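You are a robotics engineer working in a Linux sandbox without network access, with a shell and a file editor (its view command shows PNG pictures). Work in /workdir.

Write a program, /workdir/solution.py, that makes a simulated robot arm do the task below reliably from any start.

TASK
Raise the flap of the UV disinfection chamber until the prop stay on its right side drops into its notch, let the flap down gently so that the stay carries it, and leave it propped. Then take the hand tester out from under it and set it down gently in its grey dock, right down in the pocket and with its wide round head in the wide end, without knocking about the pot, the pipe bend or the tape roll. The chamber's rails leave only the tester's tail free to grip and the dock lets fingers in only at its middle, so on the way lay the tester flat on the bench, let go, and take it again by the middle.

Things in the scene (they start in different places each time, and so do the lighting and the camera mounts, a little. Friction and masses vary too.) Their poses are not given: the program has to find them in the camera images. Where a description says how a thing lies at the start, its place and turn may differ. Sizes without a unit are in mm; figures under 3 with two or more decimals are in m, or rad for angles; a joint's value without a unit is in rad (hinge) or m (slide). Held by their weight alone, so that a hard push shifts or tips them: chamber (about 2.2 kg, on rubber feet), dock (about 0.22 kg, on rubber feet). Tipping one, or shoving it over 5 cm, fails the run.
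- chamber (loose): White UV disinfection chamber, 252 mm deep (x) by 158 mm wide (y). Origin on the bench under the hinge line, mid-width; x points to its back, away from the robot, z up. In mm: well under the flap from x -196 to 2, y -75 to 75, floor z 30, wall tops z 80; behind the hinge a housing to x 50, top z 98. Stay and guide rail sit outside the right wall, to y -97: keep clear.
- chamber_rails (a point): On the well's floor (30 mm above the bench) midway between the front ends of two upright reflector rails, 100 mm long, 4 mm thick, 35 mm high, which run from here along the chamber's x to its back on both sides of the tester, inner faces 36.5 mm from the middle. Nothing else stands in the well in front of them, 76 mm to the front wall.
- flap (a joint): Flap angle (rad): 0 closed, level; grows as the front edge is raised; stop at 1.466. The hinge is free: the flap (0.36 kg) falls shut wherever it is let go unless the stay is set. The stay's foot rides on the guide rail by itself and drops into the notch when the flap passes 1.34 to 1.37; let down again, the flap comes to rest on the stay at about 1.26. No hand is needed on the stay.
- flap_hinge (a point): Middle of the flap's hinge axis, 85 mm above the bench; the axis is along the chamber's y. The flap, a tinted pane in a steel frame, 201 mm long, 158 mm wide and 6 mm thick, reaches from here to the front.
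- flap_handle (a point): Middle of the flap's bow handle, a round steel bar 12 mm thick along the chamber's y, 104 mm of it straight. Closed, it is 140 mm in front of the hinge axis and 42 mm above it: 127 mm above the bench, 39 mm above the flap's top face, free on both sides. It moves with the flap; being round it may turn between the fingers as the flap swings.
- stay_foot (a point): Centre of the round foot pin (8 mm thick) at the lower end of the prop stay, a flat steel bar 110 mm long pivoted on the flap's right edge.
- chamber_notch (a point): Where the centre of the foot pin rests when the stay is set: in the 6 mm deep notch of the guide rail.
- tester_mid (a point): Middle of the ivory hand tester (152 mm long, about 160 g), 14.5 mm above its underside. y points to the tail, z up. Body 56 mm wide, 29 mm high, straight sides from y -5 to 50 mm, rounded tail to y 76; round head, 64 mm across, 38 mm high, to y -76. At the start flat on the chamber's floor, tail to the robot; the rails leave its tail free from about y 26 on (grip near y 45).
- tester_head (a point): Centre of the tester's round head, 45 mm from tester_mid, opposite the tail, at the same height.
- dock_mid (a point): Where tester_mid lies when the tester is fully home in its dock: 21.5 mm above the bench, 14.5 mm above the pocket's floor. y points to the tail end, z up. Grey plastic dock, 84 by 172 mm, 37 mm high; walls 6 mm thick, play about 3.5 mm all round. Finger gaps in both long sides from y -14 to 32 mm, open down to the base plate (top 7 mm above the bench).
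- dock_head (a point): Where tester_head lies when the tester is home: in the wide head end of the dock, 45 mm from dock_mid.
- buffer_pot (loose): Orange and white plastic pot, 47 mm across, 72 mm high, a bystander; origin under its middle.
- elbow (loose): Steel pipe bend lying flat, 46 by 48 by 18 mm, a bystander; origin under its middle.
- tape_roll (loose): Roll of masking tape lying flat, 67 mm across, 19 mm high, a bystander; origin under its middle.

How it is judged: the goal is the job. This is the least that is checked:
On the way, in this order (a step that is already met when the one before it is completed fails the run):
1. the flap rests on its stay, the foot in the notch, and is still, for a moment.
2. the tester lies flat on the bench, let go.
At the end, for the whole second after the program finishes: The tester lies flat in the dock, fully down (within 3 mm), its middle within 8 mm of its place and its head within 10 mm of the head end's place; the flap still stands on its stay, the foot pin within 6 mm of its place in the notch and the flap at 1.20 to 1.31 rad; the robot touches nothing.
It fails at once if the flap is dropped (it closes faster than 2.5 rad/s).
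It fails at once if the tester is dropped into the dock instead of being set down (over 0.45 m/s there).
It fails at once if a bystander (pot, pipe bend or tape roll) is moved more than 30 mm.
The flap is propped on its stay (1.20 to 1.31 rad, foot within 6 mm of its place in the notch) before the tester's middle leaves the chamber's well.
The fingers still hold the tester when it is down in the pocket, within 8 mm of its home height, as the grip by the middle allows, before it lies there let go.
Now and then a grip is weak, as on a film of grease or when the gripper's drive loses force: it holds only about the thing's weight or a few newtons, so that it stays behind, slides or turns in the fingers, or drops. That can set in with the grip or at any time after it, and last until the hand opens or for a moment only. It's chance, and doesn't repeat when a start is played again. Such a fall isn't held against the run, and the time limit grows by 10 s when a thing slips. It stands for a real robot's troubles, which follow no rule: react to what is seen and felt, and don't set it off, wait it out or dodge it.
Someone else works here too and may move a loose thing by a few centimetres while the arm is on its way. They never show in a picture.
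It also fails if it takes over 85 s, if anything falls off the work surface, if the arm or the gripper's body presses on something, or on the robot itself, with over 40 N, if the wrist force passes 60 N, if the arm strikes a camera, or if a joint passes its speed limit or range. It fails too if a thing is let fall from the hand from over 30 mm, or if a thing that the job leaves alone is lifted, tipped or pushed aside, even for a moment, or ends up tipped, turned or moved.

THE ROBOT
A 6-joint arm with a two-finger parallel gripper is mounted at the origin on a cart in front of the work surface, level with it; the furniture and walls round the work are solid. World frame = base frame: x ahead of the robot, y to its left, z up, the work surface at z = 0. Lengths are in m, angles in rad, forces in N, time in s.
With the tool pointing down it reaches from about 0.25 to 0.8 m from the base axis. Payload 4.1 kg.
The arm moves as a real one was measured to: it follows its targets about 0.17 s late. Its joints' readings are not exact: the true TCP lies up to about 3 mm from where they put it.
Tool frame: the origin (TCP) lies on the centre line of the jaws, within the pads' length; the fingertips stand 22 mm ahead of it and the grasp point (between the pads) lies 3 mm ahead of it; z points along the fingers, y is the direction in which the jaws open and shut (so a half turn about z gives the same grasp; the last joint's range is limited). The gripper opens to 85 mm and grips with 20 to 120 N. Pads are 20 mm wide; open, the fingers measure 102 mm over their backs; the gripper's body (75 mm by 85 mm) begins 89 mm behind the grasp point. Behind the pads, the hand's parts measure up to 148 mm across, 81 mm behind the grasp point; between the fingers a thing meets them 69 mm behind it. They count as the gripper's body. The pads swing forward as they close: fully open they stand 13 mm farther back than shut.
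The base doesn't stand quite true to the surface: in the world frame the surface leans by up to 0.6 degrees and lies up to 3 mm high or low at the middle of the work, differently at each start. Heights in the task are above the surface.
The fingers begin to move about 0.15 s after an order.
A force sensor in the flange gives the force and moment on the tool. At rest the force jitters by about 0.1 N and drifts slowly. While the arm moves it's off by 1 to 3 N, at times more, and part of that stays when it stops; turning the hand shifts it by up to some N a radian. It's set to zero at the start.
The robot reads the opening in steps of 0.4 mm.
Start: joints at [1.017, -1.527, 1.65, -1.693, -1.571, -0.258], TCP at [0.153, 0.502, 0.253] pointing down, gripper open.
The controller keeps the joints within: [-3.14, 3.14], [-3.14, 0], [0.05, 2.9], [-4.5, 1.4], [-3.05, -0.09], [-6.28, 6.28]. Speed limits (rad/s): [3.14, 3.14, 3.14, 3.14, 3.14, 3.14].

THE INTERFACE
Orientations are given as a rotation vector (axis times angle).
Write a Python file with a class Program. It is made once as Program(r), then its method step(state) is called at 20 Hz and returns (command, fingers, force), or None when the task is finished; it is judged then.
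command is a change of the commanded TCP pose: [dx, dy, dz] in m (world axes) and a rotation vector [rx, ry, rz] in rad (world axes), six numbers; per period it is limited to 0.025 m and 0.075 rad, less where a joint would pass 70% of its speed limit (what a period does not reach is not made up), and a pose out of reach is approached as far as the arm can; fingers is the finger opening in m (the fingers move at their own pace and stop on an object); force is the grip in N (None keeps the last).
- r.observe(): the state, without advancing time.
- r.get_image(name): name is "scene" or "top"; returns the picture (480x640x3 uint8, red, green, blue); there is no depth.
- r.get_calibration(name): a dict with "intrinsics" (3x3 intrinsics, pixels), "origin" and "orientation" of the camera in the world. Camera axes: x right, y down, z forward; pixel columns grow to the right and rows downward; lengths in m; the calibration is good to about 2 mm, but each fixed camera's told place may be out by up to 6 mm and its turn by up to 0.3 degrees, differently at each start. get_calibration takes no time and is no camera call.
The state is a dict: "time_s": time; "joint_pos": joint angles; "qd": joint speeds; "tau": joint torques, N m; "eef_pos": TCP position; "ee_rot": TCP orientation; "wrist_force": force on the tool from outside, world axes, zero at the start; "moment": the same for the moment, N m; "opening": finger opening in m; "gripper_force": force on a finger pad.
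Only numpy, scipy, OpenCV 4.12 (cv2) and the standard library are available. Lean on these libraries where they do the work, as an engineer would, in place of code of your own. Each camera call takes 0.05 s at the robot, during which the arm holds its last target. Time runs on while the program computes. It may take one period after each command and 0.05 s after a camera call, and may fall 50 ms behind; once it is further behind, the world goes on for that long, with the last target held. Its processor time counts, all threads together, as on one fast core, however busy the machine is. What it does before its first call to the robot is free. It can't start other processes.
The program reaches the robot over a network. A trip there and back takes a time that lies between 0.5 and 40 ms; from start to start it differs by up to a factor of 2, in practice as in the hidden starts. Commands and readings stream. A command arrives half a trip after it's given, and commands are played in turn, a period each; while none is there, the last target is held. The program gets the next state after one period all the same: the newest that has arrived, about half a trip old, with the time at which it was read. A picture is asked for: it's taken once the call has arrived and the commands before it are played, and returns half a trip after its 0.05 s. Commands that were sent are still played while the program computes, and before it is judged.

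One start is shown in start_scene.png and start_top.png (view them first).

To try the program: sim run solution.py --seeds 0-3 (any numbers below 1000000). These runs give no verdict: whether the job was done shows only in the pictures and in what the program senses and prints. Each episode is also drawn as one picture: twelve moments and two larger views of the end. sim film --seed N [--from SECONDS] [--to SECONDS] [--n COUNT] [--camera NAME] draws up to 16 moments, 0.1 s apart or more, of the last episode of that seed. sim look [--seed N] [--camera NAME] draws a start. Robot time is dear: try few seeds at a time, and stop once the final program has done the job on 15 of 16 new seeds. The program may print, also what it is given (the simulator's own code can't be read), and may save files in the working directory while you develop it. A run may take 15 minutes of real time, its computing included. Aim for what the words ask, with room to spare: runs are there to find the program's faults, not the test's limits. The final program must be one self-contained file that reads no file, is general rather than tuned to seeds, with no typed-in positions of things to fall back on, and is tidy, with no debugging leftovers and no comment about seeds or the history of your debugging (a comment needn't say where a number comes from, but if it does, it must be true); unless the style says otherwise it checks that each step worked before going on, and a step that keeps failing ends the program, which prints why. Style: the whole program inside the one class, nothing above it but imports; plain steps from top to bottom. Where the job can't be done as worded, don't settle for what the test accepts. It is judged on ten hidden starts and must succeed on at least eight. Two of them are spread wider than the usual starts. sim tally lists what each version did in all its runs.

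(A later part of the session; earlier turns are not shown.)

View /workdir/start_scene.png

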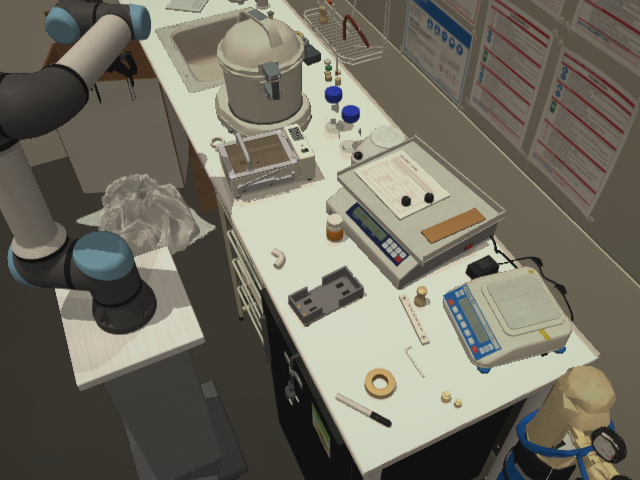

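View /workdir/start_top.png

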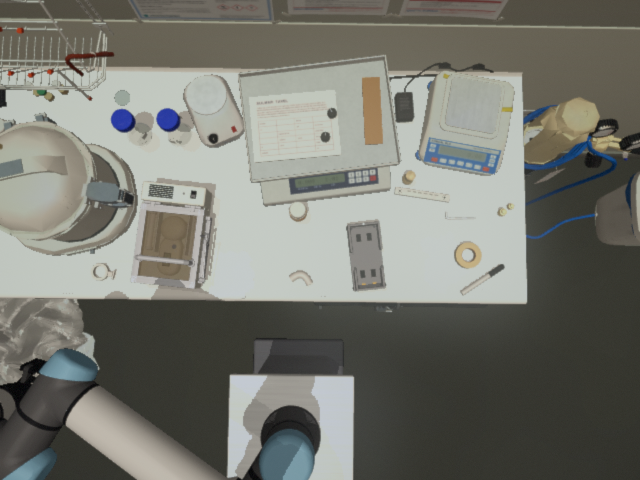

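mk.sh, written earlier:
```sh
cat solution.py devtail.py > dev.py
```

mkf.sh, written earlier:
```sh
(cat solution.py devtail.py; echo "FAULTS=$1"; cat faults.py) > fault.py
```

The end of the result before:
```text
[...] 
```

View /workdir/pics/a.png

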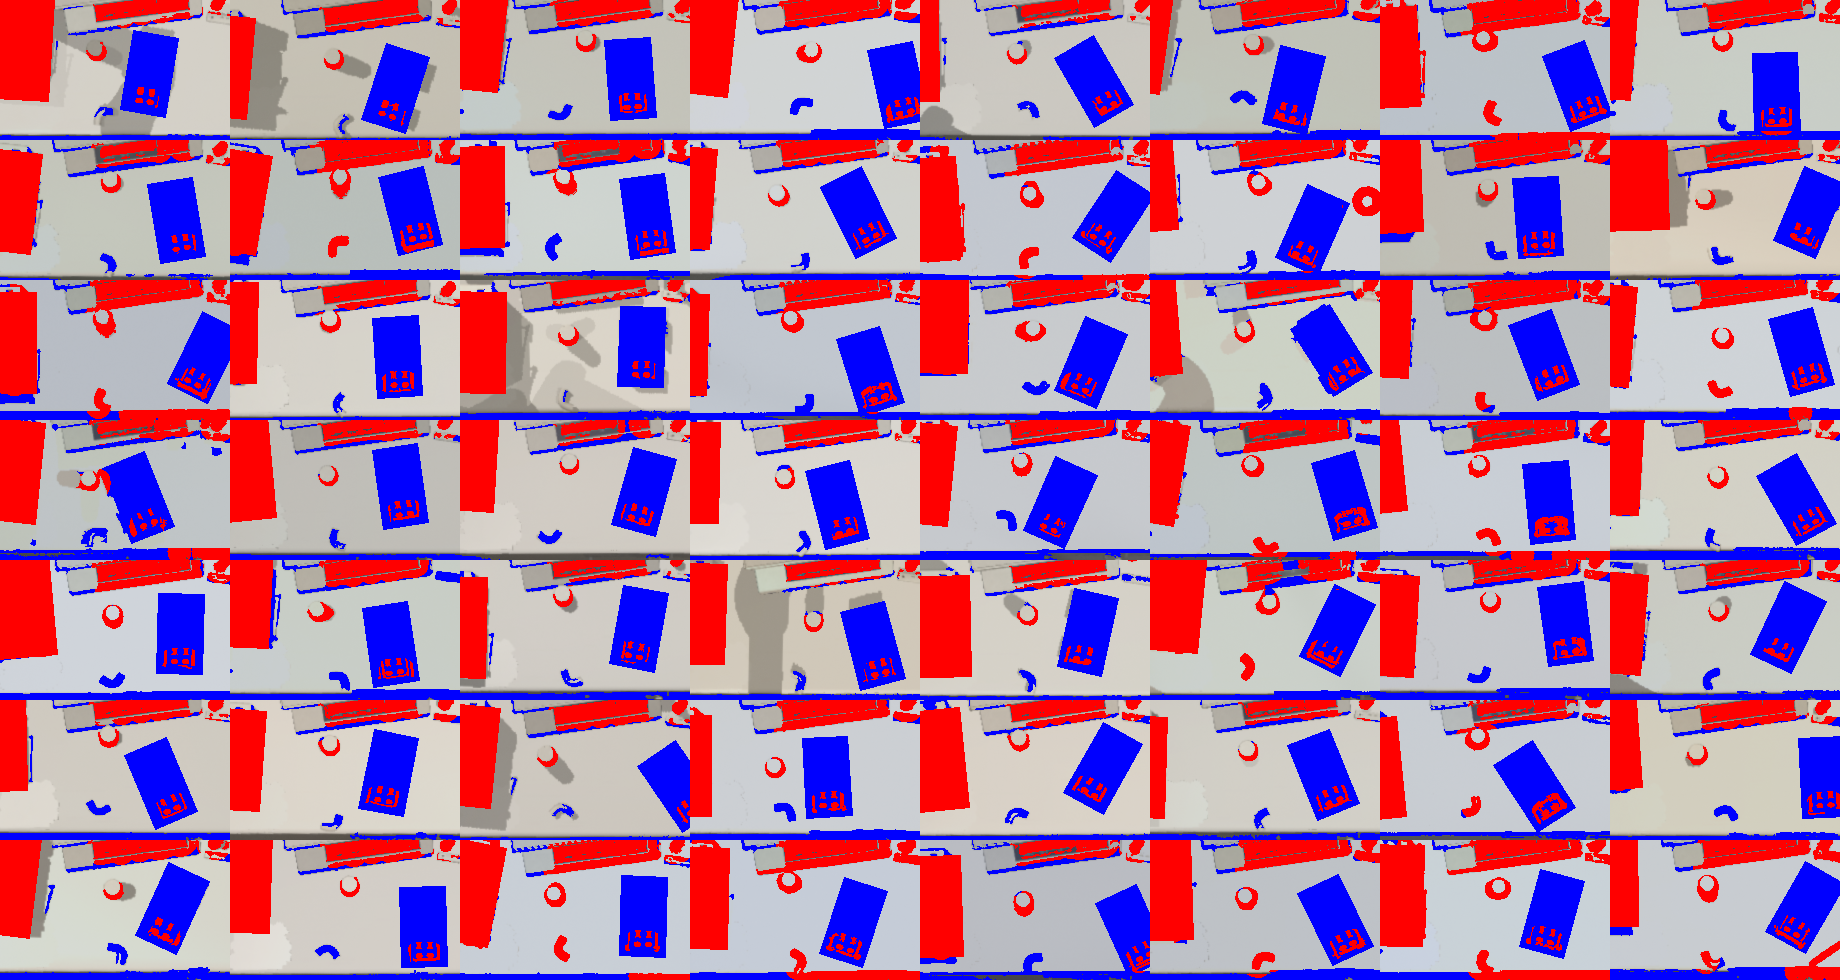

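```bash
cd /workdir && wc -l solution.py && sed -n 1,380p solution.py
```

```bash
cd /workdir && sed -n 380,800p solution.py
```

```bash
cd /workdir && cat t25.py t24.py devtail.py mk.sh mkf.sh; ls
```

```text
807 solution.py
import itertools

import cv2
import numpy as np
from scipy.optimize import least_squares
from scipy.spatial.transform import Rotation


class Program:
    """Props the chamber's flap, lays the tester on the bench, then docks it.

    Poses are 4x4 matrices. Things are located in the top camera's idea of the world,
    with the bench at z = 0. `self.error` takes that to the robot's own coordinates: its
    x and y come from seeing the robot's wrist, its z from touching down.
    Everything that takes robot time is a generator of commands.
    """

    class Setback(Exception):
        """A step went wrong with the hand empty; another try may mend it."""

    class GiveUp(Exception):
        """The job cannot be finished."""

    PERIOD = 0.05
    TRIES = 4

    # Speeds (m/s, rad/s) and the force changes (N) that stop a move.
    FAST, CARRY, NEAR, SLOW, CREEP, TURN_RATE = 0.35, 0.18, 0.07, 0.011, 0.005, 1.2
    BUMP, CONTACT = 22.0, 8.0

    # The flap (m, rad). The hand leans to the right to stay within reach, and tips
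    # backwards as the flap rises to keep its knuckles off the flap's front edge.
    HINGE_HEIGHT, HANDLE, BAR_WIDTH = 0.085, (-0.140, -0.015, 0.042), 0.012
    LEAN, TIP_BACK = 0.35, 0.28
    PROPPED, LET_GO_AT, RAISE_TO = 1.26, 1.275, (1.41, 1.44)

    # The tester (m): where it is gripped, in its own frame with z = 0 at its underside.
    TAIL_GRIP, MIDDLE_GRIP, GRIP_HEIGHT = 0.045, 0.010, 0.024
    OPEN, TIPS_AHEAD, GRIP_FORCE = 0.074, 0.013, 30.0
    MAX_TILT = 0.3  # a tester turned in the fingers by up to this (rad) is levelled by the hand
    TESTER_WIDTH, RAILS_FRONT = 0.056, -0.120
    WELL_FLOOR, DOCK_FLOOR, DOCK_RIM, CARRY_HEIGHT = 0.030, 0.007, 0.037, 0.092

    # Vision: picture channels, map cell size (m) and mapped area (x, y of two corners).
    LIGHT, YELLOW = 0, 1
    CELL, AREA = 0.0025, ((0.15, -0.75), (1.0, 0.85))
    BOTH = ("top", "scene")

    def __init__(self, r):
        self.r = r
        self.build_models()
        self.cameras = {name: self.camera_matrix(name) for name in self.BOTH}
        self.pictures = {}
        self.error, self.height_known = np.zeros(3), False

        self.state = self.target = None  # the robot as read and as commanded
        self.fingers, self.force = 0.085, 20.0
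        self.unloaded_force = self.unloaded_moment = None  # wrist readings before a grip
        self.grip = self.jaws = None  # the hand's place and turn on the tester
        self.carrying = False

        self.chamber = self.dock = self.tester = self.spot = None
        self.flap_angle = 0.0
        self.astray = False  # the tester is not where it was left
        self.hemmed_in = False  # the fingers could not get down beside it
        self.seated = False  # it was still held when it touched the dock's floor
        self.plan = self.job()

    def step(self, state):
        self.state = state
        try:
            return next(self.plan, None)
        except (self.Setback, self.GiveUp) as reason:
            print("Stopped:", reason)
            return None

    # ------------------------------------------------------------------ the job

    def job(self):
        self.target = self.hand()
        self.look()
        self.find_chamber_and_dock()
        yield from self.until(self.flap_is_propped, self.prop_flap)
        yield from self.until(self.tester_is_on_bench, self.move_tester_to_bench)
        yield from self.until(self.tester_is_home, self.move_tester_to_dock)
        print("Done: the flap is propped and the tester is in its dock.")

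    def until(self, done, action):
        """Do the action, stand back and check the result; try again if it failed."""
        for _ in range(self.TRIES):
            try:
                yield from action()
            except self.Setback as trouble:
                print(f"{action.__name__}: {trouble}")
            yield from self.stand_back()
            self.survey()
            if done():
                return
        raise self.GiveUp(f"{action.__name__} failed {self.TRIES} times")

    def flap_is_propped(self):
        return abs(self.flap_angle - self.PROPPED) < 0.05

    def tester_is_on_bench(self):
        return abs(self.tester[2, 3]) < 0.006 and abs(self.pitch(self.tester)) < 0.1

    def tester_is_home(self):
        home = self.dock @ self.frame(z=self.DOCK_FLOOR)
        return self.seated and self.flap_is_propped() and self.gap(self.tester, home) < 0.009

    # ------------------------------------------------------------------ step 1: the flap

    def prop_flap(self):
        self.fingers, self.force = 0.05, 20.0
        for _ in range(self.TRIES):
            yield from self.travel(self.raised(self.on_handle(0), 0.045))
            before = self.chamber
            self.look()
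            self.follow_chamber()
            if self.gap(before, self.chamber) < 0.005:
                break
        if self.flap_angle > 0.1:
            raise self.Setback("the flap is not closed")
        if not (yield from self.move([self.on_handle(0)], self.NEAR, 10.0)):
            raise self.Setback("the fingers met something above the handle")

        # Swing about the hinge as felt: closing has centred the hand on the bar.
        yield from self.close_on(self.BAR_WIDTH)
        self.error += self.on_handle(0)[:3, 3] - self.target[:3, 3]
        angle = 0.0
        for top in self.RAISE_TO:
            yield from self.swing(angle, top, 0.42)
            angle = self.LET_GO_AT
            yield from self.swing(top, angle, 0.15)

            # With the fingers a little apart the flap sinks onto the stay or, if the
            # stay is not set, further down onto a finger.
            yield from self.ease_fingers(0.031)
            self.look()
            self.follow_chamber()
            if self.flap_angle > self.PROPPED - 0.025:
                return
            yield from self.close_on(self.BAR_WIDTH)
        yield from self.swing(angle, 0.0, 0.42)
        yield from self.ease_fingers(0.031)
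        raise self.Setback("the stay did not drop into its notch")

    def on_handle(self, angle):
        """The hand's pose when it holds the handle with the flap at this angle."""
        bar = self.frame(z=self.HINGE_HEIGHT, ry=angle) @ [*self.HANDLE, 1]
        tip = self.TIP_BACK * min(1.0, angle / 1.2)
        hand = self.frame(*bar[:3], rx=self.LEAN, ry=tip) @ self.frame(rx=np.pi, rz=np.pi / 2)
        return self.for_robot(self.chamber @ hand @ self.frame(z=-0.002))

    def swing(self, start, end, rate):
        """Carry the handle along its arc, giving way where the bar rolls along the pads."""
        hinge = self.for_robot(self.chamber @ self.frame(z=self.HINGE_HEIGHT))
        along_bar = hinge[:3, 1]
        give = self.target[:3, 3] - self.on_handle(start)[:3, 3]
        steps = int(abs(end - start) / rate / self.PERIOD) + 1
        for angle in self.rounded(np.linspace(start, end, steps + 1)[:, None])[:, 0]:
            if self.state["opening"] < 0.005:
                self.fingers = 0.031
                raise self.Setback("the handle slipped out of the fingers")
            pose = self.on_handle(angle)
            outward = hinge[:3, :3] @ self.frame(ry=angle)[:3, :3] @ self.HANDLE
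            outward -= (outward @ along_bar) * along_bar
            outward /= np.linalg.norm(outward)
            along_pads = np.cross(pose[:3, 1], along_bar)
            felt = self.state["wrist_force"] - self.unloaded_force
            give += self.give_way(felt @ outward) * (outward @ along_pads) * along_pads
            give += self.give_way(felt @ along_bar) * along_bar
            pose[:3, 3] += give
            yield from self.command(pose)
        yield from self.settle()

    # ------------------------------------------------------------------ step 2: to the bench

    def move_tester_to_bench(self):
        self.spot = self.free_spot()
        inside = np.linalg.inv(self.chamber) @ self.tester
        clear_of_rails = np.clip(inside[0, 3] - self.RAILS_FRONT + 0.016, self.TAIL_GRIP, 0.06)
        yield from self.take(clear_of_rails if abs(inside[1, 3]) < 0.08 else self.TAIL_GRIP)
        yield from self.lift_out()
        past_stay = min(-0.14 - inside[1, 3], 0) * self.chamber[:3, 1]
        yield from self.lay_down(self.shifted(self.target, past_stay))

    def take(self, along):
        """Grip the tester from above, `along` metres from its middle towards its tail."""
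        self.fingers, self.force = self.OPEN, self.GRIP_FORCE
        self.grip = np.array([0, along, self.GRIP_HEIGHT])
        self.jaws = self.frame(rx=np.pi, rz=np.copysign(np.pi / 2, self.tester[:3, 0] @ self.target[:3, 1]))
        slope = self.pitch(self.tester)
        hover = self.raised(self.on_tester(self.tester, slope), 0.055)
        yield from self.travel(self.at_height(hover, max(hover[2, 3], 0.125)), hover)
        self.look()
        seen, _ = self.find(self.tester_parts, self.turned(self.tester), 0.06, "x y rz")
        if self.gap(seen, self.tester) > 0.006:
            raise self.Setback("the tester has been moved")

        # A tester that has fallen may lie against other things, so go down to it slowly.
        goal = self.on_tester(self.tester, slope)
        if self.astray:
            yield from self.move([self.raised(goal, 0.035)], self.NEAR, 10.0)
        speed = self.SLOW if self.astray else self.NEAR
        self.hemmed_in = not (yield from self.move([goal], speed, 10.0))
        if self.hemmed_in:
            raise self.Setback("the fingers met something beside the tester")

        # The first time, feel for the well's floor beside the tester to learn its height.
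        if not self.height_known:
            self.height_known = True
            if (yield from self.touch_down(0.024, 0.007)):
                self.error[2] = self.WELL_FLOOR + self.TIPS_AHEAD - self.target[2, 3]
            yield from self.move([self.on_tester(self.tester, slope)], self.NEAR)
        yield from self.close_on(self.TESTER_WIDTH)
        self.carrying = True

    def on_tester(self, tester, droop=0.0):
        """The hand's pose for a tester at this pose that is turned head down in it by `droop`."""
        return self.for_robot(tester @ self.frame(*self.grip, rx=-droop) @ self.jaws)

    def lift_out(self):
        """Lift the tester clear of the walls, flap and stay; put it back if it droops."""
        inside = np.linalg.inv(self.chamber) @ self.tester
        head, tail = inside @ [0, -0.076, 0, 1], inside @ [0, 0.076, 0, 1]
        rise = max(self.CARRY_HEIGHT - min(head[2], tail[2]), 0.01)
        stages = [(0, 0.01), (0, rise)]
        if abs(inside[1, 3]) < 0.1:
            stages[1:] = (np.clip(-0.183 - tail[0], -0.02, 0), rise), (min(-0.078 - head[0], 0), rise)
        path = [self.target]
        for along, up in stages:
            path.append(self.shifted(path[0], self.chamber[:3, :3] @ [along, 0, up]))
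            free = yield from self.move(path[-1:], self.NEAR * 1.5, 12.0)
            _, moment = yield from self.weigh()

            # Held level by its tail, the tester's weight shows as a moment about the jaws.
            if not free or (moment - self.unloaded_moment) @ self.tester[:3, 0] < 0.03:
                way_back = path[-2:1:-1] + [self.raised(path[0], min(up, 0.025))]
                yield from self.move(way_back, self.NEAR, self.BUMP)
                yield from self.touch_down(0.03, 0.008)
                yield from self.let_go()
                raise self.Setback("the tester did not come up level")

    def lay_down(self, *by_way_of):
        """Lay the tester on the free spot. If it hangs head down, roll it flat over its head."""
        for _ in range(self.TRIES):
            above = self.on_tester(self.raised(self.spot, self.CARRY_HEIGHT))
            yield from self.carry(*by_way_of, self.at_height(above, max(above[2, 3], self.target[2, 3])))
            self.look()
            droop = self.check_grip()
            if droop > self.MAX_TILT:
                over_head = self.spot @ self.frame(y=-0.065, z=0.012)
                path = [self.on_tester(over_head @ self.frame(rx=slope) @ self.frame(y=0.065), slope)
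                        for slope in np.linspace(droop + 0.15, 0, 8)]
            else:
                path = [self.on_tester(self.raised(self.spot, height), max(droop, -2 * self.MAX_TILT))
                        for height in (0.07, 0.008)]
            touched = not (yield from self.move(path, self.NEAR, self.BUMP if droop else 10.0))
            touched = touched or (yield from self.touch_down(0.03))
            if touched and self.target[2, 3] < self.on_tester(self.spot)[2, 3] + 0.015:
                if not droop and self.grip[2] < self.GRIP_HEIGHT + 0.006:
                    self.error[2] = self.GRIP_HEIGHT + 0.001 - self.target[2, 3]
                yield from self.let_go()
                return

            # Stopped short: either it has only now turned, or something is in the way.
            by_way_of = ()
            yield from self.move([self.at_height(self.target, above[2, 3] + 0.02)], self.NEAR)
            self.look()
            if abs(self.check_grip() - droop) < 0.05:
                self.spot = self.free_spot(taken=self.spot)
        raise self.GiveUp("the tester cannot be set down on the bench")

    # ------------------------------------------------------------------ step 3: to the dock

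    def move_tester_to_dock(self):
        self.seated = False
        if self.hemmed_in:
            yield from self.move_tester_to_bench()
            return
        yield from self.take(self.MIDDLE_GRIP)

        # Over the dock the tester is held side on to the scene camera, for a last look at both.
        sight = self.dock[:3, 3] - self.r.get_calibration("scene")["origin"]
        sight *= np.sign(sight @ self.dock[:3, 0])
        side_on = self.frame(*self.dock[:2, 3], self.CARRY_HEIGHT, rz=np.arctan2(sight[1], sight[0]))
        hover = self.on_tester(side_on)
        nudge, last_droop = 0.0, None
        for _ in range(self.TRIES):
            yield from self.carry(self.at_height(self.target, max(hover[2, 3], self.target[2, 3] + 0.03)), hover)
            self.look()
            dock_moved = self.follow_dock(("scene",), 0.0025)
            droop = self.check_grip()
            if abs(droop) > self.MAX_TILT or abs(self.grip[1] - self.MIDDLE_GRIP) > 0.008:
                break

            # If the last try tipped the tester, the end that is now higher caught the rim.
            if last_droop is not None and not dock_moved and abs(droop - last_droop) > 0.05:
                nudge += np.copysign(0.003, last_droop - droop)
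            last_droop = droop
            if (yield from self.lower_into_dock(nudge, droop)):
                self.seated = True
                yield from self.let_go()
                return
        yield from self.lay_down(self.at_height(self.target, hover[2, 3]))
        raise self.Setback("the tester would not go in as it was held")

    def lower_into_dock(self, nudge, droop):
        """Go slowly past the rim and onto the floor. True if the tester is down, still held."""
        def at(height):
            return self.on_tester(self.dock @ self.frame(0, nudge, height), droop)

        yield from self.carry(at(self.CARRY_HEIGHT - 0.01))
        touched = not (yield from self.move([at(self.DOCK_RIM + 0.006)], self.NEAR * 1.4, 10.0))
        touched = touched or not (yield from self.move([at(self.DOCK_FLOOR + 0.003)], self.SLOW, self.CONTACT))
        touched = touched or (yield from self.touch_down(0.016))
        return touched and self.target[2, 3] < at(self.DOCK_FLOOR + 0.005)[2, 3]

    # ------------------------------------------------------------------ gripping

    def close_on(self, width):
        """Close gently on something this wide while the hand gives way to the force.
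        If the grip is not firm, open and close again."""
        for _ in range(2):
            self.unloaded_force, self.unloaded_moment = yield from self.weigh()
            approach = np.arange(self.state["opening"], width + 0.002, -0.0025)
            squeeze = np.linspace(width + 0.002, width - 0.008, 12)
            for opening in (*approach, *squeeze, *np.zeros(7)):
                self.fingers = opening
                felt = self.state["wrist_force"] - self.unloaded_force
                yield from self.command(self.shifted(self.target, self.give_way(felt)))
            found, pad_force = self.state["opening"], self.state["gripper_force"]
            if abs(found - width) < 0.0075 and pad_force > self.force / 2:
                return
            yield from self.ease_fingers(width + 0.018)
        raise self.Setback(f"no firm grip: {pad_force:.0f} N at {found * 1000:.0f} mm")

    @staticmethod
    def give_way(force):
        """How far the hand yields in one period; small forces are sensor error."""
        return 2e-5 * (force - np.clip(force, -2.0, 2.0))

    def ease_fingers(self, goal):
        for opening in np.linspace(self.state["opening"], goal, 10):
            self.fingers = opening
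            yield from self.command(self.target)
        yield from self.wait(0.25)

    def let_go(self):
        self.carrying = False
        yield from self.ease_fingers(0.070)

    def check_grip(self):
        """See how the tester sits in the hand. Updates the grip point; returns the droop."""
        level = self.shifted(self.hand(), self.error) @ np.linalg.inv(self.jaws)

        def held(droop, slide, sink):
            return level @ self.frame(rx=droop) @ self.frame(*-self.grip - [0, slide, sink])

        seen, quality = self.fit(self.tester_parts, held(0, 0, 0.002), "y z rx", ("scene",))
        if quality < 0.6:
            slips = itertools.product(np.arange(-0.6, 1.6, 0.15), np.arange(-2, 4) * 0.01, (0, 0.01))
            seen, quality = self.find(self.tester_parts, [held(*slip) for slip in slips], 0.0025, "y z rx", ("scene",))
        if quality < 0.3:
            return 0.0
        hand = np.linalg.inv(seen) @ level
        self.grip[1:] = hand[1, 3], max(hand[2, 3], self.GRIP_HEIGHT)
        return -self.pitch(hand) if abs(self.pitch(hand)) > 0.045 else 0.0

    # ------------------------------------------------------------------ moving

    def stand_back(self):
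        """Withdraw the empty hand, over the flap if need be, out of the cameras' way; look."""
        park = self.frame(0.29, 0.22, 0.19, rx=np.pi)
        over_flap = self.target[2, 3] > 0.2
        yield from self.move([self.target @ self.frame(z=-0.04)], self.CARRY, settle=False)
        if over_flap:
            yield from self.travel(self.frame(self.target[0, 3] - 0.02, self.target[1, 3], 0.33, rx=np.pi, rz=np.pi / 2),
                                   self.frame(*(self.chamber @ [-0.16, 0, 0.33, 1])[:3], rx=np.pi, rz=0.8), park)
```

```text
                                   self.frame(*(self.chamber @ [-0.16, 0, 0.33, 1])[:3], rx=np.pi, rz=0.8), park)
        else:
            yield from self.travel(self.at_height(self.target, max(0.15, self.target[2, 3])), park)
        self.look()

    def travel(self, *poses):
        if not (yield from self.move(poses, self.FAST, self.BUMP)):
            raise self.Setback("the hand bumped into something")

    def carry(self, *poses):
        """Move with the tester; if it catches on something, go over it."""
        if not (yield from self.move(poses, self.CARRY, self.BUMP)):
            yield from self.move([self.raised(self.target, 0.06)], self.NEAR)
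            yield from self.move([self.raised(poses[-1], 0.06)], self.NEAR, self.BUMP)

    def touch_down(self, depth, speed=CREEP):
        """Creep down by at most this much. True if that ended on contact."""
        return not (yield from self.move([self.raised(self.target, -depth)], speed, self.CONTACT))

    def move(self, poses, speed, limit=np.inf, settle=True):
        """Pass through the poses. False if a force over the limit ended the move early."""
        start, rest = self.target, self.state["wrist_force"]
        knots = np.array([[*pose[:3, 3], *self.turn_between(start, pose)] for pose in [start, *poses]])
        legs = np.diff(knots, axis=0)
        seconds = np.maximum(np.linalg.norm(legs[:, :3], axis=1) / speed,
                             np.linalg.norm(legs[:, 3:], axis=1) / self.TURN_RATE)
        clock = np.r_[0, np.cumsum(seconds + 1e-6)]
        times = np.linspace(0, clock[-1], int(clock[-1] / self.PERIOD) + 2)
        path = np.column_stack([np.interp(times, clock, column) for column in knots.T])
        for point in self.rounded(path, 3 if speed <= self.SLOW else 9):
            if np.linalg.norm(self.state["wrist_force"] - rest) > limit:
                yield from self.command(self.shifted(self.target, self.state["eef_pos"] - self.target[:3, 3]))
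                yield from self.wait(0.3)
                return False
            pose = np.eye(4)
            pose[:3, :3] = Rotation.from_rotvec(point[3:]).as_matrix() @ start[:3, :3]
            pose[:3, 3] = point[:3]
            yield from self.command(pose)
        if settle:
            yield from self.settle()
        return True

    @staticmethod
    def rounded(path, span=9):
        """The path with its start, corners and end smoothed over `span` periods."""
        window = np.hanning(span + 2)[1:-1]
        padded = np.pad(path, ((span - 2, span - 1), (0, 0)), mode="edge")
        return np.column_stack([np.convolve(column, window / window.sum(), "valid") for column in padded.T])

    def settle(self):
        """Let the arm catch up. If it cannot, a pose was out of reach: go on from where it is."""
        for _ in range(10):
            lag = np.linalg.norm(self.state["eef_pos"] - self.target[:3, 3])
            if lag < 0.0003:
                return
            yield from self.command(self.target)
        if lag > 0.001:
            self.target = self.hand()

    def wait(self, seconds):
        for _ in range(round(seconds / self.PERIOD)):
            yield from self.command(self.target)

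    def weigh(self):
        """The wrist's force and moment, averaged at rest."""
        readings = []
        for _ in range(4):
            yield from self.command(self.target)
            readings.append((self.state["wrist_force"], self.state["moment"]))
        return np.mean(readings, axis=0)

    def command(self, pose):
        """Spend one period heading for this pose, unless the tester has just been lost."""
        if self.carrying and self.state["opening"] < 0.04:
            self.carrying = False
            raise self.Setback("the tester slipped out of the fingers")
        change = np.r_[pose[:3, 3] - self.target[:3, 3], self.turn_between(self.target, pose)]
        self.target = pose
        yield change, float(self.fingers), self.force

    def hand(self):
        pose = self.frame(*self.state["eef_pos"])
        pose[:3, :3] = Rotation.from_rotvec(self.state["ee_rot"]).as_matrix()
        return pose

    # ------------------------------------------------------------------ finding things

    def look(self):
        """Take both pictures as log brightness and yellowness, which shadows hardly change."""
        for name in self.BOTH:
            red, green, blue = cv2.split(np.log(self.r.get_image(name).astype(np.float32) + 15))
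            self.pictures[name] = np.dstack([(red + green + blue) / 3, 2 * (red + green) - 4 * blue])
        self.state = self.r.observe()
        self.sight_wrist()

    def sight_wrist(self):
        """Measure the top camera's error: where it sees the wrist cap against where that is."""
        wrist = self.hand() @ self.frame(rz=-self.state["joint_pos"][5])
        if wrist[2, 3] < 0.2:
            seen, quality = self.find(self.cap_parts, [wrist], 0.02, "x y", ("top",))
            if quality > 0.6:
                self.error[:2] = (seen - wrist)[:2, 3]

    def find_chamber_and_dock(self):
        """Search the bench from above, then turn the scene camera to agree on both things."""
        chamber_parts = self.chamber_parts(0.0)
        self.chamber = self.find_anywhere("chamber", chamber_parts, np.arange(-0.8, 0.81, 0.08))
        dock = self.find_anywhere("dock", self.dock_parts, np.arange(0, np.pi, 0.1))

        # The dock's two ends look much alike, but only the tail end has gold contacts.
        ends = [self.find(self.dock_parts, [dock @ self.frame(rz=turn)], 0.015, "x y rz", ("top",))[0]
                for turn in (0, np.pi)]
        self.dock = max(ends, key=lambda pose: self.fit(self.contact_parts, pose, "x y", ("top",))[1])

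        points, pixels = [], []
        for parts, pose in ((chamber_parts, self.chamber), (self.dock_parts, self.dock)):
            aside, _ = self.find(parts, [pose], 0.035, "x y rz", ("scene",))
            corners = np.vstack([part[0] for part in parts])
            points.append(corners @ pose[:3, :3].T + pose[:3, 3])
            pixels.append(self.project(self.cameras["scene"] @ aside, corners))
        points, pixels = np.vstack(points), np.vstack(pixels)

        def misfit(change):
            off = self.project(self.camera_matrix("scene", change), points) - pixels
            return np.r_[off.ravel(), change / 0.005]

        self.cameras["scene"] = self.camera_matrix("scene", least_squares(misfit, np.zeros(6)).x)

    def find_anywhere(self, name, parts, yaws):
        """Search all the bench within the arm's reach in the top picture."""
        guesses = [self.frame(0.53, 0, rz=yaw) for yaw in yaws]
        rough, _ = self.find(parts, guesses, (0.22, 0.5), "x y rz", ("top",))
        pose, quality = self.find(parts, [rough], 0.015, "x y rz", ("top",))
        if quality < 0.35:
            raise self.GiveUp(f"the {name} is not to be seen")
        return pose

    def survey(self):
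        """With the arm out of the way, bring all the poses up to date."""
        self.follow_chamber()
        self.follow_dock(self.BOTH, 0.0)
        if self.flap_angle > 1.0:
            self.find_tester()

    def follow_chamber(self):
        """Find the chamber near where it was, and the flap's angle against its housing."""
        angles = (0.0, self.PROPPED, self.PROPPED - 0.07)
        found = [self.find(self.chamber_parts(angle), self.turned(self.chamber), 0.07, "x y rz") for angle in angles]
        best = int(np.argmax([quality for _, quality in found]))
        self.chamber, self.flap_angle = found[best][0], angles[best]
        if self.flap_angle:
            housing, _ = self.fit(self.housing_parts, self.chamber, "x y", self.BOTH)
            hinge = housing @ self.frame(z=self.HINGE_HEIGHT)
            flap, _ = self.fit(self.flap_parts, hinge @ self.frame(ry=self.flap_angle), "ry", self.BOTH)
            self.flap_angle = np.linalg.norm(self.turn_between(hinge, flap))

    def follow_dock(self, views, tolerance):
        """Find the dock near where it was. True if it has moved by more than the tolerance."""
        seen, quality = self.find(self.dock_parts, self.turned(self.dock), 0.07, "x y rz", views)
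        moved = quality > 0.2 and self.gap(seen, self.dock) > tolerance
        if moved:
            self.dock = seen
        return moved

    def find_tester(self):
        """Look where the tester should be; failing that everywhere, at any height and slope."""
        if self.seated:
            expected = self.dock @ self.frame(z=self.DOCK_FLOOR)
        elif self.spot is not None:
            expected = self.spot
        else:
            expected = self.chamber @ self.frame(-0.097, 0, self.WELL_FLOOR, rz=np.pi / 2)
        pose, quality = self.find(self.tester_parts, self.turned(expected), 0.05, "x y rz")
        free, _ = self.fit(self.tester_parts, pose, "x y z rx rz", self.BOTH)
        if quality < 0.5 or self.gap(free, pose) > 0.005:
            rough = self.find_anywhere("tester", self.tester_parts, np.arange(0, 2 * np.pi, 0.13))
            eye = self.r.get_calibration("top")["origin"]
            guesses = [self.shifted(rough, (eye - rough[:3, 3]) * z / eye[2]) @ self.frame(rx=slope)
                       for z in np.arange(0, 0.09, 0.01) for slope in np.arange(-0.6, 0.61, 0.15)]
            pose, quality = self.find(self.tester_parts, guesses, 0.02, "x y z rx rz")
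            for level in (0.0, self.WELL_FLOOR):
                flat = self.frame(*pose[:2, 3], level, rz=np.arctan2(pose[1, 0], pose[0, 0]))
                if self.gap(flat, pose) < 0.005:
                    pose, quality = self.fit(self.tester_parts, flat, "x y rz", self.BOTH)
        _, face_quality = self.fit(self.tester_parts[2:], pose, "x y", ("top",))
        if quality < 0.35 or face_quality < 0.4:
            raise self.GiveUp("the tester is not lying face up where it can be seen")
        self.tester, self.astray = pose, self.gap(pose, expected) > 0.02

    def free_spot(self, taken=None):
        """The pose on the bench, near the chamber, with the most room for tester and hand."""
        def disc(size):
            return cv2.getStructuringElement(cv2.MORPH_ELLIPSE, (size, size))

        def cells(points):
            return np.round((points[..., :2] - self.AREA[0]) / self.CELL).astype(np.int32)

        def cover(mask, pose, xs, ys):
            corners = np.array([pose @ [x, y, 0, 1] for x in xs for y in ys])
            cv2.fillConvexPoly(mask, cv2.convexHull(cells(corners)), 1)

        # Things show as yellow patches or thin dark lines; beyond the bench it is dark.
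        light, yellow = cv2.split(cv2.GaussianBlur(self.map_of("top", 0.0), (0, 0), 0.6))
        patches = cv2.morphologyEx(yellow, cv2.MORPH_TOPHAT, disc(13))
        lines = cv2.morphologyEx(light, cv2.MORPH_BLACKHAT, disc(5))
        marks = (patches > 0.06) | (lines > 0.08) | (light < np.percentile(light, 90) - 0.9)
        _, labels, stats, _ = cv2.connectedComponentsWithStats(marks.astype(np.uint8))
        low = (marks & (stats[labels, cv2.CC_STAT_AREA] > 14)).astype(np.uint8)
        tall = low & cv2.dilate((patches > 0.35).astype(np.uint8), disc(25))  # the orange pot
        cover(tall, self.chamber, (-0.202, 0.05), (-0.097, 0.08))
        cover(low, self.dock, (-0.057, 0.057), (-0.1, 0.1))  # with room for it to be moved
        if taken is not None:
            cover(low, taken, (-0.03, 0.03), (-0.07, 0.07))
        room = {name: cv2.distanceTransform(1 - mask, cv2.DIST_L2, 5) * self.CELL
                for name, mask in (("low", low | tall), ("tall", tall))}

        # Circles (x, y, radius) that cover the tester, the fingertips and the knuckles.
        circles = [("low", 0, -0.045, 0.032)] + [("low", 0, y, 0.028) for y in (-0.01, 0.02, 0.05)]
        for side, along in itertools.product((-1, 1), (self.TAIL_GRIP, self.MIDDLE_GRIP)):
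            circles += [("low", side * 0.036, along, 0.014), ("tall", side * 0.052, along, 0.02)]
        well = (self.chamber @ [-0.13, 0, 0, 1])[:2]
        grid = np.mgrid[-0.09:0.09:0.005, -0.35:0.25:0.005].reshape(2, -1).T + (well + self.dock[:2, 3]) / 2
        options = []
        for turn in np.arange(-6, 5) * 0.15:
            axes = self.frame(rz=np.pi / 2 + turn)[:2, :2]
            clear = np.min([room[name][tuple(cells(grid + axes @ [x, y]).T[::-1])] - radius
                            for name, x, y, radius in circles], axis=0)
            worth = np.minimum(clear, 0.03) - 0.05 * np.linalg.norm(grid - well, axis=1) - 0.004 * abs(turn)
            best = worth.argmax()
            options.append((worth[best], clear[best], *grid[best], turn))
        _, clear, x, y, turn = max(options)
        if clear < 0.003:
            raise self.GiveUp("there is no free place on the bench for the tester")
        return self.frame(x, y, rz=np.pi / 2 + turn)

    # ------------------------------------------------------------------ matching outlines

    def build_models(self):
        """Each thing is a list of convex parts: (corner points, channel, +1 if the part is
        higher than its surroundings in that channel or else -1, whether it is a solid)."""
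        def box(xs, ys, *zs):
            return np.array(list(itertools.product(xs, ys, zs))) / 1000

        def discs(centres, *rings):
            return np.array([(x + radius * np.cos(a), y + radius * np.sin(a), z)
                             for x, y in centres for radius, z in rings
                             for a in np.arange(20) * np.pi / 10]) / 1000

        light, yellow = self.LIGHT, self.YELLOW
        self.housing_parts = [
            (box((15, 45), (0, 60), 98), light, -1, False),  # vent
            (box((20, 39), (-57, -43), 100), light, -1, False),  # switch
            (box((-185, -14), (-81,), 22, 55), yellow, -1, False)]  # guide rail's plate
        self.flap_parts = [
            (box((-183, -22), (-63, 63), 3), yellow, 1, False),  # pane
            (box((-201, -4), (-79, 79), -3, 3), yellow, -1, False),  # frame
            (discs([(-140, 42)], (6, -58), (6, 58))[:, [0, 2, 1]], yellow, -1, False)]  # handle
        self.contact_parts = [(box((x - 5, x + 5), (68, 73), 7), yellow, 1, False) for x in (-14, 14)]
        self.dock_parts = self.contact_parts + [
            (box((-41.5, 41.5), (-85.5, 85.5), 2, 7), light, -1, True),  # base plate
            (box((-41.5, 41.5), (-85.5, -14), 7, 37), light, -1, True),  # head end
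            (box((-37.5, 37.5), (32, 85.5), 7, 37), light, -1, True)]  # tail end
        self.dock_parts += [(box((x - 6, x + 6), (y - 10, y + 10), 7), light, -1, False)  # rubber pads
                            for x in (-14, 14) for y in (-50, 45)]
        self.tester_parts = [
            (discs([(-2, 50), (2, 50), (-2, 2), (2, 2)], (22, 0), (26, 5), (26, 22), (20, 29)), yellow, 1, True),
            (discs([(0, -45)], (28, 0), (32, 5), (32, 28), (25, 36), (10, 38)), yellow, 1, True),  # head
            (box((-4, 16), (19, 54), 29), light, -1, False),  # display
            (discs([(-9, 2)], (6, 30)), yellow, -1, False)]  # button

        # The blue cap on top of the robot's wrist; its lower edge is cut on the slant.
        cap = discs([(0, -2)], (30, -342), (36, -335), (39, -307))
        cap[-20:, 2] += cap[-20:, 0] / 2
        self.cap_parts = [(cap, yellow, -1, False)]

    def chamber_parts(self, angle):
        flap = self.frame(z=self.HINGE_HEIGHT, ry=angle)
        return self.housing_parts + [(points @ flap[:3, :3].T + flap[:3, 3], *rest)
                                     for points, *rest in self.flap_parts]

    def outline(self, parts, matrix):
        """Points on the parts' visible outlines under a 3x4 projection, with the direction
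        in which the picture should rise at each, and the channel."""
        flats = [self.project(matrix, part[0]).astype(np.float32) for part in parts]
        hulls = [cv2.convexHull(flat, returnPoints=False).ravel() for flat in flats]
        solids = [k for k, part in enumerate(parts) if part[3]]
        result = []
        for k, (corners, channel, sign, solid) in enumerate(parts):
            ring = np.r_[hulls[k], hulls[k][0]]
            sides = np.diff(flats[k][ring], axis=0)
            lengths = np.linalg.norm(sides, axis=1)
            run = np.r_[0, np.cumsum(lengths)]
            at = np.arange(0.75, run[-1], 1.5)
            side = np.searchsorted(run, at) - 1
            points = np.column_stack([np.interp(at, run, column) for column in corners[ring].T])
            rising = sign * sides[side][:, ::-1] * [-1, 1] / lengths[side, None]
            shown = np.ones(len(at), bool)
            for other in set(solids) - {k} if solid else ():
                hull = flats[other][hulls[other]]
                shown &= [cv2.pointPolygonTest(hull, tuple(p), False) <= 0 for p in self.project(matrix, points)]
            result.append((points[shown], rising[shown], np.full(shown.sum(), channel)))
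        return [np.concatenate(column) for column in zip(*result)]

    def find(self, parts, guesses, radius, free, views=BOTH):
        """Slide each guess over the bench by up to `radius`, and fit the best match."""
        height = (guesses[0] @ [*np.mean([part[0].mean(axis=0) for part in parts], axis=0), 1])[2]
        margin = np.ceil(np.broadcast_to(radius, 2) / self.CELL).astype(int)
        slopes = {}
        for name in views:
            channels = []
            for layer in cv2.split(cv2.GaussianBlur(self.map_of(name, height), (0, 0), 0.8)):
                dx, dy = cv2.Sobel(layer, -1, 1, 0), cv2.Sobel(layer, -1, 0, 1)
                size = cv2.magnitude(dx, dy) + 0.25
                channels += [dx / size, dy / size]
            slopes[name] = cv2.merge(channels)
        best_score, best = -np.inf, None
        for guess in guesses:
            score, count = 0, 0
            for name in views:
                matrix = np.linalg.inv(self.map_to_picture(name, height)) @ self.cameras[name] @ guess
                points, rising, channel = self.outline(parts, matrix)
                cells = np.round(self.project(matrix, points)).astype(int)
                corner, size = cells.min(axis=0), np.ptp(cells, axis=0) + 1
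                template = np.zeros((size[1], size[0], 2, 2), np.float32)
                np.add.at(template, (*(cells - corner).T[::-1], channel), rising)
                crop = np.float32([[1, 0, margin[0] - corner[0]], [0, 1, margin[1] - corner[1]]])
                patch = cv2.warpAffine(slopes[name], crop, tuple(size + 2 * margin), flags=cv2.INTER_NEAREST)
                score = score + cv2.matchTemplate(patch, template.reshape(size[1], size[0], 4), cv2.TM_CCORR)
                count += len(points)
            _, peak, _, place = cv2.minMaxLoc(score / np.sqrt(count))
            if peak > best_score:
                best_score, best = peak, self.shifted(guess, [*(place - margin) * self.CELL, 0])
        return self.fit(parts, best, free, views)

    def fit(self, parts, pose, free, views):
        """Pull the outline onto the nearest edges by changing the pose's `free` coordinates.
        Returns the pose and the share of the outline that lies on an edge."""
        free = free.split()
        for reach in (3.0, 2.0, 1.5):
            pairs, total = [], 0
            offsets = np.arange(-reach - 0.75, reach + 0.76, 0.25)
            for name in views:
                camera = self.cameras[name]
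                points, rising, channel = self.outline(parts, camera @ pose)
                probes = self.project(camera @ pose, points)[:, None] + offsets[:, None] * rising[:, None]
                values = cv2.remap(self.pictures[name], probes.astype(np.float32), None, cv2.INTER_CUBIC)
                values = values[np.arange(len(points)), :, channel]
                rise = values[:, 6:] - values[:, :-6]
                at = rise.argmax(axis=1)
                good = (rise.max(axis=1) > 0.07) & (at > 0) & (at < rise.shape[1] - 1)
                pairs.append((camera, points[good], rising[good], probes[good, at[good] + 3]))
                total += len(points)

            def misfit(change):
                moved = pose @ self.frame(**dict(zip(free, change)))
                off = [((self.project(camera @ moved, points) - edges) * rising).sum(axis=1)
                       for camera, points, rising, edges in pairs]
                return np.concatenate([*off, change * 10])

            result = least_squares(misfit, np.zeros(len(free)), loss="cauchy", f_scale=0.5,
                                   x_scale="jac", ftol=1e-4)
            pose = pose @ self.frame(**dict(zip(free, result.x)))
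        return pose, np.sum(np.abs(result.fun[:-len(free)]) < 0.8) / total

    # ------------------------------------------------------------------ geometry

    def camera_matrix(self, name, change=np.zeros(6)):
        """The 3x4 projection, with the camera shifted and turned by `change`."""
        told = self.r.get_calibration(name)
        to_camera = (Rotation.from_rotvec(change[3:]) * Rotation.from_rotvec(told["orientation"])).as_matrix().T
        return told["intrinsics"] @ np.c_[to_camera, -to_camera @ (told["origin"] + change[:3])]

    def plane_to_picture(self, name, height):
        return self.cameras[name] @ [[1, 0, 0], [0, 1, 0], [0, 0, height], [0, 0, 1]]

    def map_to_picture(self, name, height):
        (x, y), _ = self.AREA
        return self.plane_to_picture(name, height) @ [[self.CELL, 0, x], [0, self.CELL, y], [0, 0, 1]]

    def map_of(self, name, height):
        """The picture laid on a level plane: columns run along x and rows along y."""
        size = tuple(np.round(np.ptp(self.AREA, axis=0) / self.CELL).astype(int))
        return cv2.warpPerspective(self.pictures[name], self.map_to_picture(name, height), size,
                                   flags=cv2.INTER_LINEAR | cv2.WARP_INVERSE_MAP, borderMode=cv2.BORDER_REPLICATE)

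    @staticmethod
    def project(matrix, points):
        rays = points @ matrix[:, :3].T + matrix[:, 3]
        return rays[:, :2] / rays[:, 2:]

    @staticmethod
    def frame(x=0.0, y=0.0, z=0.0, rx=0.0, ry=0.0, rz=0.0):
        pose = np.eye(4)
        pose[:3, :3] = Rotation.from_euler("xyz", [rx, ry, rz]).as_matrix()
        pose[:3, 3] = x, y, z
        return pose

    @staticmethod
    def shifted(pose, shift):
        pose = pose.copy()
        pose[:3, 3] += shift
        return pose

    def raised(self, pose, up):
        return self.shifted(pose, [0, 0, up])

    def at_height(self, pose, height):
        return self.raised(pose, height - pose[2, 3])

    def for_robot(self, pose):
        return self.shifted(pose, -self.error)

    def turned(self, pose):
        return [pose @ self.frame(rz=turn) for turn in np.arange(-3, 4) * 0.09]

    @staticmethod
    def turn_between(start, end):
        return Rotation.from_matrix(end[:3, :3] @ start[:3, :3].T).as_rotvec()

    @staticmethod
    def pitch(tester):
```

```text
from off import *
import glob
ims=[]; dt=cv2.distanceTransform; got=[]
def spy(m,*a): got.append(m); return dt(m,*a)
cv2.distanceTransform=spy
for fn in sorted(glob.glob('more/*.pkl'))+sorted(glob.glob('data/*.pkl')):
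    p=make(pickle.load(open(fn,'rb'))); p.find_chamber_and_dock(); s=p.free_spot()
    fl=p.find(p.dock_parts,[p.dock@p.frame(rz=np.pi)],.015,'x y rz',('top',))[0]
    c=[p.fit(p.contact_parts,x,'x y',('top',))[1] for x in(p.dock,fl)]
    g=[p.gap(p.fit(parts,pose,'x y rz',('scene',))[0],pose)*1000 for parts,pose in((p.chamber_parts(0),p.chamber),(p.dock_parts,p.dock))]
    print(xyz(p.dock)[3],np.round(c,2),np.round(g,1),end=' | ')
    low,tall=got[-2:]; im=cv2.warpPerspective(p.r.d['top'],p.map_to_picture('top',0),low.shape[::-1],flags=cv2.WARP_INVERSE_MAP|1)
    im[low==0]=(0,0,255); im[tall==0]=(255,0,0); ims.append(im[170:400,70:210].transpose(1,0,2)[::-1,::-1])
save('a',grid(ims,8))
from off import *
import glob
ims=[]
for fn in sorted(glob.glob('more/*.pkl')):
    p=make(pickle.load(open(fn,'rb'))); p.find_chamber_and_dock(); s=p.free_spot()
    q=[p.fit(parts,pose,'x y rz',(v,))[1] for parts,pose in((p.chamber_parts(0),p.chamber),(p.dock_parts,p.dock)) for v in p.BOTH]
    flip=p.find(p.dock_parts,[p.dock@p.frame(rz=np.pi)],.015,'x y rz',('top',))[1]
    print(xyz(p.chamber)[[0,1,3]],xyz(p.dock)[[0,1,3]],np.round(q,2),'flipped %.2f'%flip,xyz(s)[[0,1,3]])
    im=p.r.d['top'].copy(); M=p.cameras['top']@s
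    for u in p.project(M,p.outline(p.tester_parts,M)[0]): im[int(u[1]),int(u[0])]=(255,0,0)
    ims.append(im[160:315,110:480])
save('a',grid(ims,5))


import pickle, inspect
Base = Program
def _xyz(T): return None if T is None else np.r_[T[:3,3]*1000,np.degrees(np.arctan2(T[1,0],T[0,0])),np.degrees(np.arctan2(T[2,1],T[2,2]))].round(1).tolist()
class Spy:
    def __init__(s,r): s.r=r; s.last={}
    def get_image(s,n): s.last[n]=s.r.get_image(n); return s.last[n]
    def get_calibration(s,n): return s.r.get_calibration(n)
    def observe(s): return s.r.observe()
class Program(Base):
    def __init__(s,r):
        super().__init__(Spy(r)); key='%.4f'%r.get_calibration('top')['origin'][0]; print('key',key)
        s.f=open('/workdir/logs/run_%s.pkl'%key,'wb'); s.peak={}; s.tag=''
    def chain(s):
        g=s.plan; out=[]
        while g is not None and hasattr(g,'gi_code'): out.append(g.gi_code.co_name); g=g.gi_yieldfrom
        return [n for n in out if n not in('job','until','command','settle','wait','move','move_tester_to_bench','move_tester_to_dock','prop_flap')]
    def step(s,st):
        c=super().step(st); s.tag='/'.join(s.chain()[-2:])
        if c is not None: c=s.meddle(c)
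        pickle.dump(dict(st,tag=s.tag,cp=s.target[:3,3].copy(),w=s.fingers),s.f); s.f.flush()
        return c
    def meddle(s,c): return c
    def say(s,*a): print('%.1f'%s.state['time_s'],*a)
    def look(s):
        super().look()
        pickle.dump(dict(s.r.last,top_cal=s.r.get_calibration('top'),scene_cal=s.r.get_calibration('scene'),state=s.state,tag=s.tag,error=s.error.copy()),s.f)
    def survey(s):
        d0=s.dock; super().survey(); s.say('survey ch',_xyz(s.chamber)[:4],'flap %.3f'%s.flap_angle,'dock',_xyz(s.dock)[:4],'T',_xyz(s.tester),'err',(s.error*1000).round(1))
        if s.seated: s.say('in dock',_xyz(np.linalg.inv(s.dock)@s.tester),'top only vs earlier dock',_xyz(np.linalg.inv(d0)@s.fit(s.tester_parts,s.tester,'x y rz',('top',))[0]))
        elif s.spot is not None: s.say('vs spot',_xyz(np.linalg.inv(s.spot)@s.tester))
    def follow_chamber(s):
        b=s.chamber; super().follow_chamber()
        if s.gap(b,s.chamber)>.003 or (s.flap_angle and abs(s.flap_angle-1.262)>.012): s.say('CHAMBER',_xyz(b),_xyz(s.chamber),round(s.flap_angle,3))
    def follow_dock(s,*a):
        b=s.dock; r=super().follow_dock(*a)
        if s.gap(b,s.dock)>.0015: s.say('DOCK',_xyz(b),_xyz(s.dock))
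        return r
    def check_grip(s):
        g=s.grip.copy(); d=super().check_grip()
        s.say('GRIP',round(d,2),(s.grip*1000).round(1)[1:3])
        return d
    def find(s,parts,guesses,radius,free,*a):
        p,q=super().find(parts,guesses,radius,free,*a)
        if radius==.0025: s.say('wide held',_xyz(p),round(q,2))
        return p,q
    def lower_into_dock(s,n,d):
        r=yield from super().lower_into_dock(n,d); s.say('lowered',r,'nudge',n,'z %.1f'%((s.target[2,3]+s.error[2]-s.grip[2]-.007)*1000)); return r
cat solution.py devtail.py > dev.py
(cat solution.py devtail.py; echo "FAULTS=$1"; cat faults.py) > fault.py
cap.py
data
dev.py
devtail.py
ex1.py
fault.py
faults.py
keep
kin.py
load.py
logs
mk.sh
mkf.sh
more
off.py
pics
pl.py
res.pkl
solution.py
start_scene.png
start_top.png
t1.py
t10.py
t11.py
t12.py
t13.py
t14.py
t15.py
t16.py
t17.py
t18.py
t19.py
t2.py
t20.py
t21.py
t22.py
t23.py
t24.py
t25.py
t3.py
t4.py
t5.py
t6.py
t7.py
t8.py
t9.py
vis.py
```

```bash
cd /workdir && cp solution.py keep/sol_before_thresh.py && sed -i 's/(patches > 0.06) | (lines > 0.08)/(patches > 0.045) | (lines > 0.06)/' solution.py && python3 t25.py >/dev/null && cat faults.py && sed -n 795,807p solution.py
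```

View /workdir/pics/a.png

```text

Dev = Program
class Program(Dev):
    """fault injection for development"""
    def __init__(s,r):
        super().__init__(r); s.fault=FAULTS[('%.4f'%r.get_calibration('top')['origin'][0])]; print('FAULT',s.fault)
        s.grips=0; s.t0=None; s.w=None; s.over=False; s.gone=0
        if s.fault[0]=='stay': s.RAISE_TO=(1.30,1.41)
    def close_on(s,w):
        yield from super().close_on(w); s.grips+=1
        if s.fault[0]=='weak' and s.grips==s.fault[1]: s.t0=s.state['time_s']+s.fault[2]; s.width=w
    def lower_into_dock(s,n,d):
        return (yield from super().lower_into_dock(n+(s.fault[1] if s.fault[0]=='dock' else 0),d))
    def meddle(s,c):
        if s.t0 is None or s.over or s.state['time_s']<s.t0: return c
        if c[1]>.01 or s.state['time_s']>s.t0+s.fault[3]: s.over=True; return c
        if s.w is None: s.say('WEAK now',s.tag); s.w=s.state['opening']+s.fault[4]
        s.gone=s.gone+1 if s.state['gripper_force']<.05 else 0
        if s.gone>8: s.over=True
        return c[0],s.w,c[2]
    @staticmethod
    def turn_between(start, end):
        return Rotation.from_matrix(end[:3, :3] @ start[:3, :3].T).as_rotvec()

    @staticmethod
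    def pitch(tester):
        """How far the tester's head points down (rad)."""
        return np.arctan2(tester[2, 1], tester[2, 2])

    @staticmethod
    def gap(one, other):
        """How far apart two poses are, at points 70 mm either side of the origin."""
        return max(np.linalg.norm((one - other) @ [0, y, 0, 1]) for y in (-0.07, 0.07))
```

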